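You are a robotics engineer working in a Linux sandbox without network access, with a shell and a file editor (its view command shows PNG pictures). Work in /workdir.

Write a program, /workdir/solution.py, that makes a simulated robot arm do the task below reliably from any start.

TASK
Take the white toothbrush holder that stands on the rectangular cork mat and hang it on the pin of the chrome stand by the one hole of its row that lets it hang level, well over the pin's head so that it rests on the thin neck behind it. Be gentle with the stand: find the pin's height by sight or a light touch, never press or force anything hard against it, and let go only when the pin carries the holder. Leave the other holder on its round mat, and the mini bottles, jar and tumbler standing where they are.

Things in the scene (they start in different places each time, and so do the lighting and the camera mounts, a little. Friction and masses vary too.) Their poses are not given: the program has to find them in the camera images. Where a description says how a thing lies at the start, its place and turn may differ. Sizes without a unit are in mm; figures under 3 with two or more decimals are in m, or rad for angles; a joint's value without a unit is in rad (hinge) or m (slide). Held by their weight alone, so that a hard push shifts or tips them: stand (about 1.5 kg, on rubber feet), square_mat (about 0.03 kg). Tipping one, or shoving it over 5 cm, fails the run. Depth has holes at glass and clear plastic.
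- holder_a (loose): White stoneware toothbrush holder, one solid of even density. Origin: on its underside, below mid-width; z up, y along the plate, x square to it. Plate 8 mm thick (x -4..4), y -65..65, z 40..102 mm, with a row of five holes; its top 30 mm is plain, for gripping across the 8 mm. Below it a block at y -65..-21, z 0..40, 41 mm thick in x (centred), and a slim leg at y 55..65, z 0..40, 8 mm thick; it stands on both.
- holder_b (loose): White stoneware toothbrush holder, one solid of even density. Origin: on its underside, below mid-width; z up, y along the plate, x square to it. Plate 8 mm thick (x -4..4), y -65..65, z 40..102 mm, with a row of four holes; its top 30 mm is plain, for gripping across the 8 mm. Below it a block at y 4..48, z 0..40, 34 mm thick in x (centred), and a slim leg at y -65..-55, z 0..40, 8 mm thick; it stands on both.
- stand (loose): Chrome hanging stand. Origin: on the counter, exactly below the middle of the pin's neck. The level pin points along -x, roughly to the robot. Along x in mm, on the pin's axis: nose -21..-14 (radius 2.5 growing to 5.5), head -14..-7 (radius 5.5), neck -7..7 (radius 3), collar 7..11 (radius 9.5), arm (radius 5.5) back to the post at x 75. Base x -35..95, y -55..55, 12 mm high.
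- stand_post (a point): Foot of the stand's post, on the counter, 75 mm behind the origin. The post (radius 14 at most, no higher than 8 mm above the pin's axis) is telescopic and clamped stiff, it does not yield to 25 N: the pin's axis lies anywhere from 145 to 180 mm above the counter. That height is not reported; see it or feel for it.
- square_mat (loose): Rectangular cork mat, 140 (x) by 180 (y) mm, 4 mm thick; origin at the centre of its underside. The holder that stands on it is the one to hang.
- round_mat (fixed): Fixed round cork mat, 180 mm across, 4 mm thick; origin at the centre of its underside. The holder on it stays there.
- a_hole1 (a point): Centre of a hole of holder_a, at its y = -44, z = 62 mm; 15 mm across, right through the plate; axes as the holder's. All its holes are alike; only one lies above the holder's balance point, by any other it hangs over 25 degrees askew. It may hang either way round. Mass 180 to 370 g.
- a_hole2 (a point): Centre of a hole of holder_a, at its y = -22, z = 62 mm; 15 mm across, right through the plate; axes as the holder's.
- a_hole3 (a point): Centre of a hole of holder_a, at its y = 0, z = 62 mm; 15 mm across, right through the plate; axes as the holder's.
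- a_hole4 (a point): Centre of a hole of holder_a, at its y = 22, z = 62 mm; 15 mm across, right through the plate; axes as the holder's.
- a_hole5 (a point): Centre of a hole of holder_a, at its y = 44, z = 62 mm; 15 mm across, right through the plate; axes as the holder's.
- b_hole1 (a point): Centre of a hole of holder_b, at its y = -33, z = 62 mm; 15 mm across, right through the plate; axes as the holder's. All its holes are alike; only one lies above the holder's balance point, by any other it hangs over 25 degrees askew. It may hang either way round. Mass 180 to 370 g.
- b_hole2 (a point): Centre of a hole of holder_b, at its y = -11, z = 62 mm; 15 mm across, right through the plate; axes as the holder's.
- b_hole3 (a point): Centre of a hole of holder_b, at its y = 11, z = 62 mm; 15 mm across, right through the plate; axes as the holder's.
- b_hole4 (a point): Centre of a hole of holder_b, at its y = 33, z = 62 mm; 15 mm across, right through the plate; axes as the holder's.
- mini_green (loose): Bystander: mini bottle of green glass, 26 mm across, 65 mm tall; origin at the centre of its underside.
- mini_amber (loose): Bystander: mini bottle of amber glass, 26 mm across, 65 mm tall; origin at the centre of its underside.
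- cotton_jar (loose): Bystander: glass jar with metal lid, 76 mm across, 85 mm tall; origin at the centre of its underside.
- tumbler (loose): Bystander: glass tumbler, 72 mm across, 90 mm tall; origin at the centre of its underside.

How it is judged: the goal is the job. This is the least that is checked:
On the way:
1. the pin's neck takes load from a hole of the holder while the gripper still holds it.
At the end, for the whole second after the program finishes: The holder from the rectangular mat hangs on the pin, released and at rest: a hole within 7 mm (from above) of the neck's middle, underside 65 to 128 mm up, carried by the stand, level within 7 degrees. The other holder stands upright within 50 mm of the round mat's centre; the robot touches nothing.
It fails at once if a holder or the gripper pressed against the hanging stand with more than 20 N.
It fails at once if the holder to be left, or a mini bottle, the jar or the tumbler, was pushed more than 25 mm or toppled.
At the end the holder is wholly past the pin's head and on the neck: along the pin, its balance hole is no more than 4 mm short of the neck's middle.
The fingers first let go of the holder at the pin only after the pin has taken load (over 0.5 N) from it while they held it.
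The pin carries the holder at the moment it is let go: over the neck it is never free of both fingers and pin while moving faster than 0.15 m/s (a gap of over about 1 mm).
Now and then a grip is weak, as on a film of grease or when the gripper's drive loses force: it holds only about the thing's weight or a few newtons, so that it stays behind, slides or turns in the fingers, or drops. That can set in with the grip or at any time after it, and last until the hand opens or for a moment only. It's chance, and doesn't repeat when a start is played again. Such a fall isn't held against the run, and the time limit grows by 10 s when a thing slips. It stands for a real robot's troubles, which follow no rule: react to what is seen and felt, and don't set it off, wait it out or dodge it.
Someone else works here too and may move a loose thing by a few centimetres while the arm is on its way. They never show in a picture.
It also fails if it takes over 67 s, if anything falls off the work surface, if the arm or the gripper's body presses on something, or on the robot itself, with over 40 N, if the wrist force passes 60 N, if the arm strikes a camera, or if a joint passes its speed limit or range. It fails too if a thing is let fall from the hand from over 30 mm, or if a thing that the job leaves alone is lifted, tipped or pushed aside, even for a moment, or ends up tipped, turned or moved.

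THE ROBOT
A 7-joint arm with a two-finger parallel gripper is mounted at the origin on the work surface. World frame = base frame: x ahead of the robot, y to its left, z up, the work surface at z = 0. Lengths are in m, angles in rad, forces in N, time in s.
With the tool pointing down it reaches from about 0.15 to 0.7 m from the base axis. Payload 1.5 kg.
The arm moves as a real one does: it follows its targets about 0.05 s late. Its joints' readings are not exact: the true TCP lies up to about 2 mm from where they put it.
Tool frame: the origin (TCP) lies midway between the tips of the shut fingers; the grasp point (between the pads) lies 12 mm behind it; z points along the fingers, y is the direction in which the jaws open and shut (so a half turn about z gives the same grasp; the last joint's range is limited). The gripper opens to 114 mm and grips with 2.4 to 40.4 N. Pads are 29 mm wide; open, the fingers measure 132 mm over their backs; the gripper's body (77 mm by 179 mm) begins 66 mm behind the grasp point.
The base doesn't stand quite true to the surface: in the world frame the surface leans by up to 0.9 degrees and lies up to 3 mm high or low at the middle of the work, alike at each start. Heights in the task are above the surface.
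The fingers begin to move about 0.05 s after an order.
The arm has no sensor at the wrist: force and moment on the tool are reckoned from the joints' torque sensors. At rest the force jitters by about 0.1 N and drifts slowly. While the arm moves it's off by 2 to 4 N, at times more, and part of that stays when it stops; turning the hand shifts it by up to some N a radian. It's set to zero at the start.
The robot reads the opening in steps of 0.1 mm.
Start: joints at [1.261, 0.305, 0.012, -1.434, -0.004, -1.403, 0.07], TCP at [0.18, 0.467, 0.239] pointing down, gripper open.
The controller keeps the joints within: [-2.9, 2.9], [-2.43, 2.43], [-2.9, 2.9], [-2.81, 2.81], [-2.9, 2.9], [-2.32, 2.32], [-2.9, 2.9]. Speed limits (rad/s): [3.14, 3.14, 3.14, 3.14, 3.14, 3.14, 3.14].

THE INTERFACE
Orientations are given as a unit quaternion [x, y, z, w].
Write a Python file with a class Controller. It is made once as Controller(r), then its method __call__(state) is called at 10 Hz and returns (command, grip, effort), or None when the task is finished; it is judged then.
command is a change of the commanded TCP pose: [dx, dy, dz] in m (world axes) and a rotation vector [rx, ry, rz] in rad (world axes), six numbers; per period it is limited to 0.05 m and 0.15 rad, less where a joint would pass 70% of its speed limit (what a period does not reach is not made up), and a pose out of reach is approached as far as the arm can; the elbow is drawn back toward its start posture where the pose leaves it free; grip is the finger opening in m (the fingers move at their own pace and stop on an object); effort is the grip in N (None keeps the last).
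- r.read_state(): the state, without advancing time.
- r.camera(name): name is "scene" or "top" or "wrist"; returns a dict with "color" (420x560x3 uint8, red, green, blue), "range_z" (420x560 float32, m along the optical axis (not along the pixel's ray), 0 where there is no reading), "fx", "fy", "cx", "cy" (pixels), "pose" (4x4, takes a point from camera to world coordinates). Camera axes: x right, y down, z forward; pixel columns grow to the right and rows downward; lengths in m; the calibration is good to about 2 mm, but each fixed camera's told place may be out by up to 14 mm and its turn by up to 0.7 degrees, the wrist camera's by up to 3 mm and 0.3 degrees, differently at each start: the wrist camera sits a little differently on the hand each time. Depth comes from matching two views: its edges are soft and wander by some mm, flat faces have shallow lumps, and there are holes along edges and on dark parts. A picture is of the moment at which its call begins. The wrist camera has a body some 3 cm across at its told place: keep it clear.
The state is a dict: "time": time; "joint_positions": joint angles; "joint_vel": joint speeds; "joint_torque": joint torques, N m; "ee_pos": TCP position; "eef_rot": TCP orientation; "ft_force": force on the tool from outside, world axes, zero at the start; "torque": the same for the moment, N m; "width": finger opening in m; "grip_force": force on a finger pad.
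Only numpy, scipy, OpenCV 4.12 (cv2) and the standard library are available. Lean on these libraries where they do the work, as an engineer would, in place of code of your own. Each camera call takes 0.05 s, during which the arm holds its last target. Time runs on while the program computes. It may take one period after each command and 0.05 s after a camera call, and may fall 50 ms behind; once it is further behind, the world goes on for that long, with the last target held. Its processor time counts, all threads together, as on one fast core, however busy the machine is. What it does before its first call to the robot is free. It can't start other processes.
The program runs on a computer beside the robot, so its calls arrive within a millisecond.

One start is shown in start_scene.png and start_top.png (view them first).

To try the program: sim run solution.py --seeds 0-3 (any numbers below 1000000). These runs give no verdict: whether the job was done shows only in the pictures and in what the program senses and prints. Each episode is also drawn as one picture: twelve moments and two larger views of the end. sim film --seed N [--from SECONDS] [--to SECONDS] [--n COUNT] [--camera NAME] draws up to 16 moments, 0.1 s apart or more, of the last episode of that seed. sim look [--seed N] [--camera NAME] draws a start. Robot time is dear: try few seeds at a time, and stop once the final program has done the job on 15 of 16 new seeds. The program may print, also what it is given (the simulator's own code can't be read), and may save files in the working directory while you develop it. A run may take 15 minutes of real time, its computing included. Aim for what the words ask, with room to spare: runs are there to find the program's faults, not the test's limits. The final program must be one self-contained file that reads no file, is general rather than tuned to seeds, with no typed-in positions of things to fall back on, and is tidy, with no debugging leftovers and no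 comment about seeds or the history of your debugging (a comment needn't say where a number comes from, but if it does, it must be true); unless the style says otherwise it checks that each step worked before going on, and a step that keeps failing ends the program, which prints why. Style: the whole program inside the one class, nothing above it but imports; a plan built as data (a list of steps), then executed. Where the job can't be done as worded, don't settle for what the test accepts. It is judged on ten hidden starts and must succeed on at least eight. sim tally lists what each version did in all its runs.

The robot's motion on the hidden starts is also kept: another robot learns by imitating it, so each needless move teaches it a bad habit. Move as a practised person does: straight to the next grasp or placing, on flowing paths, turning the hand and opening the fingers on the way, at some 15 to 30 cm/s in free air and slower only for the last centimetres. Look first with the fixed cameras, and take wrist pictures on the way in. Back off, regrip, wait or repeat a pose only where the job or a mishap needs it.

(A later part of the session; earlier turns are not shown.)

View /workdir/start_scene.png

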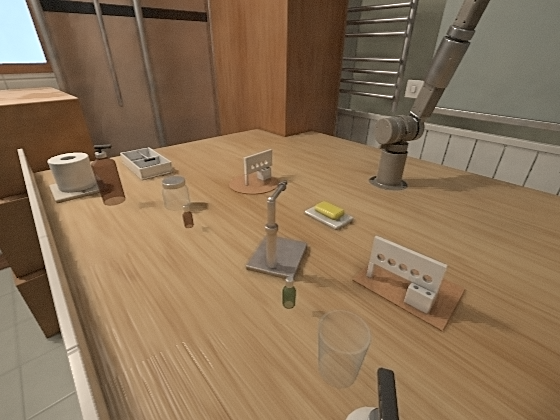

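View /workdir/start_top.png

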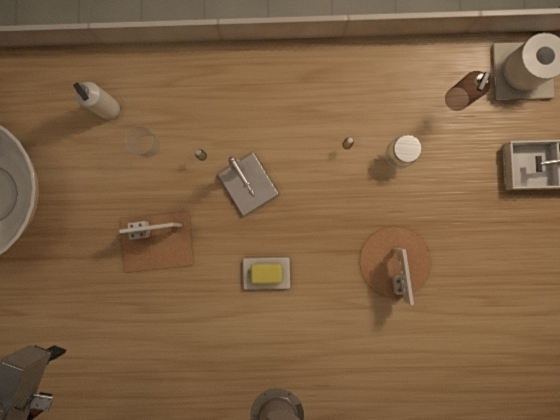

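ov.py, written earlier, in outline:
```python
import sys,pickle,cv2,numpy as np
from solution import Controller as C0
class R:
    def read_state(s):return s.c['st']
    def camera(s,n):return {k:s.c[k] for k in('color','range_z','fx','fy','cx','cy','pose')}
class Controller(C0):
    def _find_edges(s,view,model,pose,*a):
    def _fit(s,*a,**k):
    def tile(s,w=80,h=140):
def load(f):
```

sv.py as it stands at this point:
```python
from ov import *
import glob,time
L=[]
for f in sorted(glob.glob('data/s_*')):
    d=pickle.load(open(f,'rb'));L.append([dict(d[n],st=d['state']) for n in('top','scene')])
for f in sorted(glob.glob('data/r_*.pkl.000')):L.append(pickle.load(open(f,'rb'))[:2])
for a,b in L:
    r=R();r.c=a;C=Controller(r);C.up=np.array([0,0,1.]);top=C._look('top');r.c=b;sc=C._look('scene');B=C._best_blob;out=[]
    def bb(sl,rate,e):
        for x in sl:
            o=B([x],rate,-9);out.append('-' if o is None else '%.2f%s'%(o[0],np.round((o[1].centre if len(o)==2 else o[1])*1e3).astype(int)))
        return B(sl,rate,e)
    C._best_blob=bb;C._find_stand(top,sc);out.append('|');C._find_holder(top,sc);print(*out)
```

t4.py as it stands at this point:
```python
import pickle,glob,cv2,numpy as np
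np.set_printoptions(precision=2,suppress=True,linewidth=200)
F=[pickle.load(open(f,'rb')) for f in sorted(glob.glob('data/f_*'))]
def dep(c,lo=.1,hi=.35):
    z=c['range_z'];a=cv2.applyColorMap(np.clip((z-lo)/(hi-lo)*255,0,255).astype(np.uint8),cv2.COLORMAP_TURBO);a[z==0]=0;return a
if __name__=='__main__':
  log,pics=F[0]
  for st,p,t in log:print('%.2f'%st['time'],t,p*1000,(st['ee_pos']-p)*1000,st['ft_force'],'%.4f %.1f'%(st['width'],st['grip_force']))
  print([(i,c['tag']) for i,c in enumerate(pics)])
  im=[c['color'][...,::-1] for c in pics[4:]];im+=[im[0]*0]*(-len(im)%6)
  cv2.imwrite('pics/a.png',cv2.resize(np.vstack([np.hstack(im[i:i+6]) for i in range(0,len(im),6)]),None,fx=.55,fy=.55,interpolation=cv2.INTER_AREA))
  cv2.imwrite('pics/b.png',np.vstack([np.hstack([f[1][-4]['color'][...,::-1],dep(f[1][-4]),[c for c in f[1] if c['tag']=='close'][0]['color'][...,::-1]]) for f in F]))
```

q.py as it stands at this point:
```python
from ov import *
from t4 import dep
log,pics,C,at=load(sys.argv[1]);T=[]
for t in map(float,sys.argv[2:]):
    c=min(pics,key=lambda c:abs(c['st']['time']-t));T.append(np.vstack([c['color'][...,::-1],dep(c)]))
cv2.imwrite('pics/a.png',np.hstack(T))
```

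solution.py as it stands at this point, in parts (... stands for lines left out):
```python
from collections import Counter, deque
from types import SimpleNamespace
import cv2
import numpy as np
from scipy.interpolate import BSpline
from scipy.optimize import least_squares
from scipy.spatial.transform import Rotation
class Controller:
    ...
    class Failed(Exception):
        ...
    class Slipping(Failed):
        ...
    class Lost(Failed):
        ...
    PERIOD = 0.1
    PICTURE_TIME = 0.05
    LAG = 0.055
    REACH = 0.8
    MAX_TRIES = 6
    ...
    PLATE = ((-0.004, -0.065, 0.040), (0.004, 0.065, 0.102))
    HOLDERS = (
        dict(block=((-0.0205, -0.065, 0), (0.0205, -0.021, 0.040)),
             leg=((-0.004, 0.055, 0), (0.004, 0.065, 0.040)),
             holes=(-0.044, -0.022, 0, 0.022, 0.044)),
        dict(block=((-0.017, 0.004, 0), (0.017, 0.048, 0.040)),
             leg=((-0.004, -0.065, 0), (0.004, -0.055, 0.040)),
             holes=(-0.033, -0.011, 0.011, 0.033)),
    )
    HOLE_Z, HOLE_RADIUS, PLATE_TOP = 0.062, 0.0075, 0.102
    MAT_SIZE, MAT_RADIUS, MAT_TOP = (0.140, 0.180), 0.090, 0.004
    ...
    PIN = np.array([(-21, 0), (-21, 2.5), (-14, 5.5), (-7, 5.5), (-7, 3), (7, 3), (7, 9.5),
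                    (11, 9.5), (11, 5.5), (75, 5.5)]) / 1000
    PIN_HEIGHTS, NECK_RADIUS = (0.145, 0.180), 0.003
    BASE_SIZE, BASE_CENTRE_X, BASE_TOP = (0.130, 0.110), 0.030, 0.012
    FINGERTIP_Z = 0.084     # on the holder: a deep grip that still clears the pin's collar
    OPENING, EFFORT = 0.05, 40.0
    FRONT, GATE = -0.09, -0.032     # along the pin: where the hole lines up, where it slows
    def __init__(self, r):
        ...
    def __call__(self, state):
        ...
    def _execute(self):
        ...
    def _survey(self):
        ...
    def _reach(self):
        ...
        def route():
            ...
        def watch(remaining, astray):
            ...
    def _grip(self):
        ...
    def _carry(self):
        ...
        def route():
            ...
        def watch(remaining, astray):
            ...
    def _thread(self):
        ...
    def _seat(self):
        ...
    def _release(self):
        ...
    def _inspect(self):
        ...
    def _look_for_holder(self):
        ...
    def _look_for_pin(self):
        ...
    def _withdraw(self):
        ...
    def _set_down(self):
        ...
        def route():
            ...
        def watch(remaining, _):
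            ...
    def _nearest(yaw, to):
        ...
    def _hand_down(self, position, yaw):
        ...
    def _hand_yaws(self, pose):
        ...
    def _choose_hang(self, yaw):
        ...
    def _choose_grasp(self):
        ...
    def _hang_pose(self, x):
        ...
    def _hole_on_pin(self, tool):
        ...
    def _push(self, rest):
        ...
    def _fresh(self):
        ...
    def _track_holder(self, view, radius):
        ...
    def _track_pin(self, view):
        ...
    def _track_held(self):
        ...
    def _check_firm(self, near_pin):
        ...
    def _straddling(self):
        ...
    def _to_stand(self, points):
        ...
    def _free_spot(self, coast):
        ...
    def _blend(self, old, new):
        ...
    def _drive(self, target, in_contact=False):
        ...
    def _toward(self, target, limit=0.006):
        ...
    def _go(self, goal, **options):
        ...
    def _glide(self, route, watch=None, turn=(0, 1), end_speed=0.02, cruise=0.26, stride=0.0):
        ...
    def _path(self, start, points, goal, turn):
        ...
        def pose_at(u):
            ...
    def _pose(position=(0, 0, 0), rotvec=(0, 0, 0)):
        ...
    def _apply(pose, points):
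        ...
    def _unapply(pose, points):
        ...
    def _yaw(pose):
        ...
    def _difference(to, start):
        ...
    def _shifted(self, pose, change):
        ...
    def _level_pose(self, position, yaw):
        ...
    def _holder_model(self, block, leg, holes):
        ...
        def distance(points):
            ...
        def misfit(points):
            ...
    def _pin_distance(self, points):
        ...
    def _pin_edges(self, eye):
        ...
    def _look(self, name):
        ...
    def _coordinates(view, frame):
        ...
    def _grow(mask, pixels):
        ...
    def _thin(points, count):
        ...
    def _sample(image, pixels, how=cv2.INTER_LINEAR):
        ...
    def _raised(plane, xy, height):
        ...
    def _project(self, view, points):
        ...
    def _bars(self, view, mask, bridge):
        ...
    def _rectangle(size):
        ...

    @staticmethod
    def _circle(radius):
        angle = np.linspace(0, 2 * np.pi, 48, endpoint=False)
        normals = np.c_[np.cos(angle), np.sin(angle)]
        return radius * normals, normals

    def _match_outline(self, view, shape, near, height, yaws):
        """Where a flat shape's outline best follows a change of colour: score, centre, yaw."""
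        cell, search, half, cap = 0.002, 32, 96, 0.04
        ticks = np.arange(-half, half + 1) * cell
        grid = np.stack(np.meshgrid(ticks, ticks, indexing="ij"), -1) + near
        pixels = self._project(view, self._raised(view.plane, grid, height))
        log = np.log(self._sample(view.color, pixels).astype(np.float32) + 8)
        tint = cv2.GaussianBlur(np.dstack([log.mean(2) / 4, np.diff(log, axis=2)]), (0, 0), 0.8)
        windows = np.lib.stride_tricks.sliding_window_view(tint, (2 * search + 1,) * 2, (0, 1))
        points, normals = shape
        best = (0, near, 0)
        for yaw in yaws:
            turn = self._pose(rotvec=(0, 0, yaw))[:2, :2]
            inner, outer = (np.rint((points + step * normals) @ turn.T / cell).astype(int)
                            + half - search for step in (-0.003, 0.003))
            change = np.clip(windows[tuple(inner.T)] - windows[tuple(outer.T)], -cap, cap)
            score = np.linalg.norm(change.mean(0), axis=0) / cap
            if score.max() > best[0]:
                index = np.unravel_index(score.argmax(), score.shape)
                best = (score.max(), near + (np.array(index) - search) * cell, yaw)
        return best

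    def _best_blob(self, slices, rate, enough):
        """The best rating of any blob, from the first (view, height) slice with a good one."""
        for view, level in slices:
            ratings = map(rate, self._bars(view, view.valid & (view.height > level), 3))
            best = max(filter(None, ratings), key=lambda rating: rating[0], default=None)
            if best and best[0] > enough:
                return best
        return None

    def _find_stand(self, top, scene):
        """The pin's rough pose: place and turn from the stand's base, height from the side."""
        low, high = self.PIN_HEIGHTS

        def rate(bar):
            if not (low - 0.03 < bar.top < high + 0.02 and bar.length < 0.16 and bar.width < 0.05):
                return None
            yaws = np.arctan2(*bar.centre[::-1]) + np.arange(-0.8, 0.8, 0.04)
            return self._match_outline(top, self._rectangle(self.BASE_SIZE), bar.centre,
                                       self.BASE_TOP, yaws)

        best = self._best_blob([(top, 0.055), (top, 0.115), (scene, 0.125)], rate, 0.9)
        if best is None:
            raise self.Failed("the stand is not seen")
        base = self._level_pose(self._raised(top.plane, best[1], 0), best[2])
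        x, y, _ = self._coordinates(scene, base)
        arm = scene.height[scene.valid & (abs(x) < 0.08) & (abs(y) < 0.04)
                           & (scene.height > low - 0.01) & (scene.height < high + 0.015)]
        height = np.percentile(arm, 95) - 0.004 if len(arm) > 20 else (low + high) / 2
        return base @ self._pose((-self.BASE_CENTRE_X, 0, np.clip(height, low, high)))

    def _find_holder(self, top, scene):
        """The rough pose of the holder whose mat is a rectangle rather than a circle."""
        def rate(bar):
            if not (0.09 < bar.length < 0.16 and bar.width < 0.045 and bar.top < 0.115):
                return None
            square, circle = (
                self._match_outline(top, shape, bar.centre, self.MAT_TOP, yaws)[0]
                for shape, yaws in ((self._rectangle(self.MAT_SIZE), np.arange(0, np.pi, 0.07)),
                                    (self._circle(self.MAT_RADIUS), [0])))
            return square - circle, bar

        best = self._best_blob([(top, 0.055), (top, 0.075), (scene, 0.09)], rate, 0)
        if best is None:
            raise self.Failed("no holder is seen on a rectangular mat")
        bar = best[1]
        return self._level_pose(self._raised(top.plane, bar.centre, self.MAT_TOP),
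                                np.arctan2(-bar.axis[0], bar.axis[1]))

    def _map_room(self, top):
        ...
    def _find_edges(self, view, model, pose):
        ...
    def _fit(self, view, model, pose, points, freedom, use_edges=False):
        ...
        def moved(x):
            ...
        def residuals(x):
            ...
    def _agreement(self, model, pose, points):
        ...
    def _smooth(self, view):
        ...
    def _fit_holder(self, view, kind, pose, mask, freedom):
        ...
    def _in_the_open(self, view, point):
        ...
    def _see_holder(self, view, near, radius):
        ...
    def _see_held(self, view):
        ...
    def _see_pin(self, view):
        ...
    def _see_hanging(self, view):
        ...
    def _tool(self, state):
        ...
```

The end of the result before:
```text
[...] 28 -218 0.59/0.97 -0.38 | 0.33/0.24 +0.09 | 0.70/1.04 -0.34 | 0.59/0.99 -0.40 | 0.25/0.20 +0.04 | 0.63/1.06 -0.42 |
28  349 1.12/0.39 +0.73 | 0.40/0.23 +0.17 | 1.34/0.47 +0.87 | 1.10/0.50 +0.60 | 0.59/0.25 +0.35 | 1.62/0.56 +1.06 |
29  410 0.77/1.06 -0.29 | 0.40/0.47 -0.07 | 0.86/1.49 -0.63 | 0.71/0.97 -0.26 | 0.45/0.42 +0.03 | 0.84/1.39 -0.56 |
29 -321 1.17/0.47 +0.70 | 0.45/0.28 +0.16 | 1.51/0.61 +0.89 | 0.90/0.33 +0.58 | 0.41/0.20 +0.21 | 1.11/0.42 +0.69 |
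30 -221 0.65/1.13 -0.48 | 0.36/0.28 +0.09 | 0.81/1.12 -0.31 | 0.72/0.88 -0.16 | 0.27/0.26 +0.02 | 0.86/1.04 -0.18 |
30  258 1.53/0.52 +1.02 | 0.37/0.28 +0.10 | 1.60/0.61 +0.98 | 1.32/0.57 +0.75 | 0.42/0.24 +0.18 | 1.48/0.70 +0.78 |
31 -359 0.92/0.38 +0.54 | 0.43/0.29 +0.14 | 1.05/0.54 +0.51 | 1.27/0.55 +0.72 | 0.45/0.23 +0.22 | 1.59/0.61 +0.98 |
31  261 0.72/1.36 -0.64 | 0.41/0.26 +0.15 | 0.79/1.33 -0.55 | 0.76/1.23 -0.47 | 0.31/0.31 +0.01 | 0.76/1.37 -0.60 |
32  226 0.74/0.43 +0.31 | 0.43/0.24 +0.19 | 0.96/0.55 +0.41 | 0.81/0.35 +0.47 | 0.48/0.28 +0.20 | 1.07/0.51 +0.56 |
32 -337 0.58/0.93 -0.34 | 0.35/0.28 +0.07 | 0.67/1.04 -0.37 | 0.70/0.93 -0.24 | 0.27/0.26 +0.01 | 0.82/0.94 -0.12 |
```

```bash
cd /workdir && python3 - <<'E'
s=open('solution.py').read()
a=s.index("    def _match_outline(");b=s.index("    def _best_blob(")
s=s[:a]+'''    def _match_outline(self, view, shape, near, height, yaws):
        """Where a flat shape's outline best follows a change of colour or a thin dark rim.

        Returns the score, the centre and the yaw.
        """
        cell, search, half, cap = 0.002, 32, 96, 0.04
        ticks = np.arange(-half, half + 1) * cell
        grid = np.stack(np.meshgrid(ticks, ticks, indexing="ij"), -1) + near
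        pixels = self._project(view, self._raised(view.plane, grid, height))
        log = np.log(self._sample(view.color, pixels).astype(np.float32) + 8)
        tint = cv2.GaussianBlur(np.dstack([log.mean(2) / 4, np.diff(log, axis=2)]), (0, 0), 0.8)
        rim = cv2.morphologyEx(log.mean(2), cv2.MORPH_BLACKHAT, np.ones((5, 5), np.uint8))
        rim = np.minimum(rim, 1.5 * cap) / cap
        rim -= cv2.blur(rim, (7, 7))
        tall = self._grow(view.valid & (view.height > height + 0.016), 1)
        flat = 1 - self._sample(tall.astype(np.float32), pixels)
        tint, rim, flat = (
            np.lib.stride_tricks.sliding_window_view(image, (2 * search + 1,) * 2, (0, 1))
            for image in (tint, rim * flat, flat))

        points, normals = shape
        best = (0, near, 0)
        for yaw in yaws:
            turn = self._pose(rotvec=(0, 0, yaw))[:2, :2]
            inner, on, outer = (tuple(np.rint(turn @ (points + step * normals).T / cell).astype(int)
                                      + half - search) for step in (-0.003, 0, 0.003))
            change = np.clip(tint[inner] - tint[outer], -cap, cap) * flat[on][:, None]
            score = np.linalg.norm(change.mean(0), axis=0) / cap + 1.5 * rim[on].mean(0)
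            if score.max() > best[0]:
                index = np.unravel_index(score.argmax(), score.shape)
                best = (score.max(), near + (np.array(index) - search) * cell, yaw)
        return best

'''+s[b:]
open('solution.py','w').write(s)
E
cat > mt2.py <<'E'
from ov import *
import glob,time,v_before
F=sorted(glob.glob('data/s_*'))+sorted(glob.glob('old/s_*'))
L=[]
for f in F:
    d=pickle.load(open(f,'rb'));L.append([dict(d[n],st=d['state']) for n in('top','scene')])
for f in sorted(glob.glob('data/r_*.pkl.000')):L.append(pickle.load(open(f,'rb'))[:2])
for i,(a,b) in enumerate(L):
    r=R();r.c=a;C=Controller(r);O=v_before.Controller(r);O.up=C.up=np.array([0,0,1.]);top=C._look('top');r.c=b;sc=C._look('scene');o=[]
    for b in C._bars(top,top.valid&(top.height>.055),3):
        if 0.09 < b.length < 0.16 and b.width < 0.045 and b.top < 0.115:
            a,c=(C._match_outline(top,sh,b.centre,.004,y)[0] for sh,y in((C._rectangle(C.MAT_SIZE),np.arange(0,np.pi,.07)),(C._circle(.09),[0])))
            o.append((round(a-c,2),'%+.2f (%.2f/%.2f) y%4d |'%(a-c,a,c,b.centre[1]*1e3)))
    B=C._best_blob;S=[]
    def bb(*a):x=B(*a);S.append(x[0]);return x
    C._best_blob=bb
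    t=time.process_time();p=C._find_stand(top,sc);C._find_holder(top,sc);t=time.process_time()-t;t0=time.process_time();q=O._find_stand(top,sc);O._find_holder(top,sc);t0=time.process_time()-t0
    print('%2d'%i,*[x[1] for x in sorted(o)],'stand %.2f'%S[0],C._difference(p,q)[[0,1,5]]*1e3,'%.2f %.2f'%(t,t0))
E
python3 mt2.py
```

```text
 0 -0.40 (0.62/1.02) y-319 | +0.66 (1.09/0.43) y 309 | stand 2.12 [ -0.56   1.06 -40.  ] 0.65 0.41
 1 -0.60 (0.82/1.42) y-184 | +0.90 (1.56/0.66) y 199 | stand 2.27 [0. 0. 0.] 0.89 0.46
 2 -0.51 (0.88/1.39) y 225 | +0.97 (1.52/0.55) y-376 | stand 2.13 [  2.12  -0.81 -40.  ] 0.76 0.41
 3 -0.68 (0.81/1.49) y-284 | +0.76 (1.36/0.60) y 418 | stand 2.33 [0. 0. 0.] 0.68 0.38
 4 -0.63 (0.88/1.52) y 412 | +0.91 (1.56/0.65) y-197 | stand 2.14 [0. 0. 0.] 0.68 0.41
 5 -0.48 (0.85/1.33) y-321 | +0.89 (1.63/0.74) y 350 | stand 2.24 [2. 0. 0.] 0.69 0.40
 6 -0.49 (0.84/1.33) y-347 | +0.70 (1.29/0.59) y 388 | stand 2.04 [ 2.48 -1.1  40.  ] 0.82 0.44
 7 -0.47 (0.76/1.23) y 307 | +0.87 (1.33/0.46) y-291 | stand 2.09 [0. 0. 0.] 0.72 0.39
 8 -0.71 (0.80/1.51) y-349 | +1.16 (1.76/0.60) y 264 | stand 2.21 [-2.  0.  0.] 0.65 0.45
 9 -0.52 (0.75/1.27) y 373 | +0.89 (1.64/0.75) y-215 | stand 2.26 [-2.  0.  0.] 0.80 0.38
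10 -0.19 (0.75/0.94) y-374 | +0.85 (1.38/0.53) y 246 | stand 2.13 [-4.  0.  0.] 0.79 0.46
11 -0.47 (0.80/1.26) y-326 | +0.69 (1.17/0.48) y 364 | stand 2.20 [0. 0. 0.] 0.74 0.48
12 -0.63 (0.84/1.47) y 301 | +0.74 (1.44/0.69) y-226 | stand 2.15 [0. 0. 0.] 0.61 0.32
13 -0.24 (0.63/0.86) y-296 | +0.80 (1.44/0.64) y 349 | stand 2.10 [-6.  0.  0.] 0.77 0.46
14 -0.37 (0.71/1.08) y 344 | +0.94 (1.38/0.45) y-176 | stand 2.03 [0. 0. 0.] 0.55 0.34
15 -0.59 (0.68/1.26) y-165 | +0.73 (1.30/0.57) y 388 | stand 1.99 [-4.  0.  0.] 0.82 0.47
16 -0.18 (0.79/0.97) y-354 | +0.34 (0.98/0.64) y 252 | stand 2.14 [2. 2. 0.] 0.85 0.40
17 -0.19 (0.76/0.96) y-172 | +0.55 (1.07/0.51) y 270 | stand 2.00 [ -0.37   1.14 -40.  ] 0.83 0.43
18 -0.25 (0.89/1.14) y 176 | +0.37 (0.91/0.54) y-480 | stand 1.95 [ -2.03   3.2  -40.  ] 0.71 0.43
19 -0.41 (0.65/1.07) y-322 | +0.72 (1.26/0.54) y 253 | stand 2.17 [0. 0. 0.] 0.71 0.38
20 -0.57 (0.75/1.31) y-257 | +0.84 (1.35/0.51) y 298 | stand 2.02 [-2.  0.  0.] 0.72 0.40
21 -0.73 (0.66/1.39) y-233 | +0.84 (1.35/0.52) y 311 | stand 2.21 [ 0. -2.  0.] 0.52 0.30
22 -0.46 (0.79/1.25) y-389 | +0.64 (1.13/0.48) y 187 | stand 2.13 [-4.05 -1.2  40.  ] 0.67 0.42
23 -0.50 (0.67/1.17) y 341 | +0.64 (1.16/0.52) y-401 | stand 2.20 [0. 0. 0.] 0.63 0.34
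24 -0.45 (0.87/1.32) y 316 | +0.71 (1.17/0.46) y-352 | stand 2.17 [  0.01   3.2  -40.  ] 0.93 0.55
25 -0.50 (0.67/1.18) y-161 | +0.87 (1.31/0.44) y 355 | stand 1.93 [-2.48  0.9  40.  ] 0.74 0.42
26 -0.58 (0.80/1.37) y-357 | +0.84 (1.44/0.61) y 235 | stand 2.12 [ 0.37  0.86 40.  ] 0.60 0.32
27 -0.50 (0.81/1.31) y 277 | +0.93 (1.48/0.56) y-344 | stand 2.05 [-2.  0.  0.] 0.76 0.43
28 -0.42 (0.64/1.05) y-218 | +0.98 (1.42/0.44) y 349 | stand 2.23 [-2.  0.  0.] 0.91 0.51
29 -0.76 (0.80/1.56) y 410 | +0.93 (1.56/0.63) y-321 | stand 2.01 [  0.02   3.2  -40.  ] 0.77 0.41
30 -0.33 (0.79/1.13) y-221 | +0.83 (1.50/0.68) y 258 | stand 2.25 [ -0.35   1.15 -40.  ] 0.60 0.36
31 -0.56 (0.78/1.34) y 261 | +0.58 (1.14/0.56) y-359 | stand 2.09 [  0.04   1.2  -40.  ] 0.73 0.45
32 -0.41 (0.65/1.05) y-337 | +0.52 (0.98/0.46) y 226 | stand 2.04 [0. 0. 0.] 0.60 0.33
33 -0.50 (0.78/1.28) y-155 | +0.65 (1.35/0.70) y 399 | stand 2.03 [ -0.75   0.93 -40.  ] 0.77 0.42
34 -0.36 (0.79/1.15) y-319 | +0.61 (1.17/0.56) y 278 | stand 2.30 [0. 0. 0.] 0.78 0.40
35 -0.52 (0.69/1.21) y-329 | +0.84 (1.38/0.54) y 305 | stand 2.13 [-2. -2.  0.] 0.72 0.41
36 -0.32 (0.66/0.98) y-287 | +0.90 (1.31/0.41) y 281 | stand 2.31 [0. 0. 0.] 0.68 0.40
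37 -0.40 (0.85/1.25) y 418 | +0.87 (1.57/0.70) y-223 | stand 2.10 [ 2. -2.  0.] 0.80 0.46
```

```bash
cd /workdir && python3 - <<'E'
s=open('solution.py').read()
s=s.replace('''        tint, rim, flat = (
            np.lib.stride_tricks.sliding_window_view(image, (2 * search + 1,) * 2, (0, 1))
            for image in (tint, rim * flat, flat))
''','''        layers = np.array([*cv2.split(tint), rim * flat, flat])
        windows = np.lib.stride_tricks.sliding_window_view(layers, (2 * search + 1,) * 2, (1, 2))
        tint, rim, flat = np.moveaxis(windows[:3], 0, 2), windows[3], windows[4]
''').replace("(scene, 0.125)], rate, 0.9)","(scene, 0.125)], rate, 1.3)").replace("(scene, 0.09)], rate, 0)","(scene, 0.09)], rate, 0.05)")
open('solution.py','w').write(s)
E
python3 mt2.py | head -4; cat show.py; python3 - <<'E'
from ov import *
import glob
F=sorted(glob.glob('data/r_*.pkl'));T=[]
for f in F:
    log,pics,C,at=load(f);c=[p for p in pics if p['tag']=='grip' or p['tag']=='reach'];c=[p for p in pics if p['name']=='wrist' and p['st']['width']<.011][0];v=at(c)
    print(f,(np.linalg.inv(v.tool)@v.pose)[:3],v.fx);T.append(v.color[...,::-1])
    if f==F[-1]:
        x,y,z=cv2.split(v.in_tool);ok=v.range_z>0
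        import matplotlib;matplotlib.use('Agg');import matplotlib.pyplot as P
        fig,a=P.subplots(1,2,figsize=(18,9));m=ok&(z<.06)
        a[0].scatter(x[m]*1e3,-z[m]*1e3,c=abs(y[m]),s=1);a[1].scatter(y[m]*1e3,-z[m]*1e3,c=x[m],s=1);P.savefig('pics/b.png')
cv2.imwrite('pics/a.png',np.vstack([np.hstack(T[:3]),np.hstack(T[3:5]+[pics[2]['color'][...,::-1]])]))
E
```

View /workdir/pics/a.png

```text
 0 -0.40 (0.62/1.02) y-319 | +0.66 (1.09/0.43) y 309 | stand 2.12 [ -0.56   1.06 -40.  ] 0.42 0.34
 1 -0.60 (0.82/1.42) y-184 | +0.90 (1.56/0.66) y 199 | stand 2.27 [0. 0. 0.] 0.52 0.39
 2 -0.51 (0.88/1.39) y 225 | +0.97 (1.52/0.55) y-376 | stand 2.13 [  2.12  -0.81 -40.  ] 0.49 0.39
 3 -0.68 (0.81/1.49) y-284 | +0.76 (1.36/0.60) y 418 | stand 2.33 [0. 0. 0.] 0.51 0.41
import sys,pickle,numpy as np
np.set_printoptions(precision=1,suppress=True,linewidth=200,floatmode='fixed')
log,pics=pickle.load(open(sys.argv[1],'rb'));a,b=map(float,sys.argv[2:4]) if len(sys.argv)>3 else (0,99)
pr=None
for l in log:
    st=l['st'];s='%.2f %s'%(st['time'],l['tag'])
    if a<=st['time']<=b:
        o=[s,st['ee_pos']*1e3,'v%.0f'%(0 if pr is None else np.linalg.norm(l['ref'][:3,3]-pr)*1e4),'e',0 if pr is None else (st['ee_pos']-pr)*1e3,'F',st['ft_force'],'w%.1f g%.0f'%(st['width']*1e3,st['grip_force'])]
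        if l['held'] is not None:
            h=l['held']@np.r_[l['hole'],1];o+=['inh',h[:3]*1e3,'%.1f'%np.degrees(np.arcsin(l['held'][2,1])),'onpin',(np.linalg.inv(l['pin'])@l['tool']@h)[:3]*1e3,l['pin'][:3,3]*1e3]
        print(*o)
    pr=l['ref'][:3,3]
data/r_20748075943.pkl [[ 0.   -0.97 -0.25  0.07]
 [ 1.    0.    0.   -0.02]
 [-0.   -0.25  0.97 -0.16]] 408.0193009718193
data/r_20748077735.pkl [[ 0.   -0.97 -0.25  0.07]
 [ 1.    0.    0.   -0.02]
 [-0.   -0.25  0.97 -0.16]] 408.0193009718193
data/r_20748085132.pkl [[ 0.   -0.97 -0.25  0.07]
 [ 1.    0.    0.   -0.02]
 [-0.   -0.25  0.97 -0.16]] 408.0193009718193
data/r_20748393146.pkl [[ 0.   -0.97 -0.25  0.07]
 [ 1.    0.    0.   -0.02]
 [-0.   -0.25  0.97 -0.16]] 408.0193009718193
data/r_21167039670.pkl [[ 0.   -0.97 -0.25  0.07]
 [ 1.    0.    0.   -0.02]
 [-0.   -0.25  0.97 -0.16]] 408.0193009718193
Traceback (most recent call last):
  File "<stdin>", line 9, in <module>
ModuleNotFoundError: No module named 'matplotlib'
```

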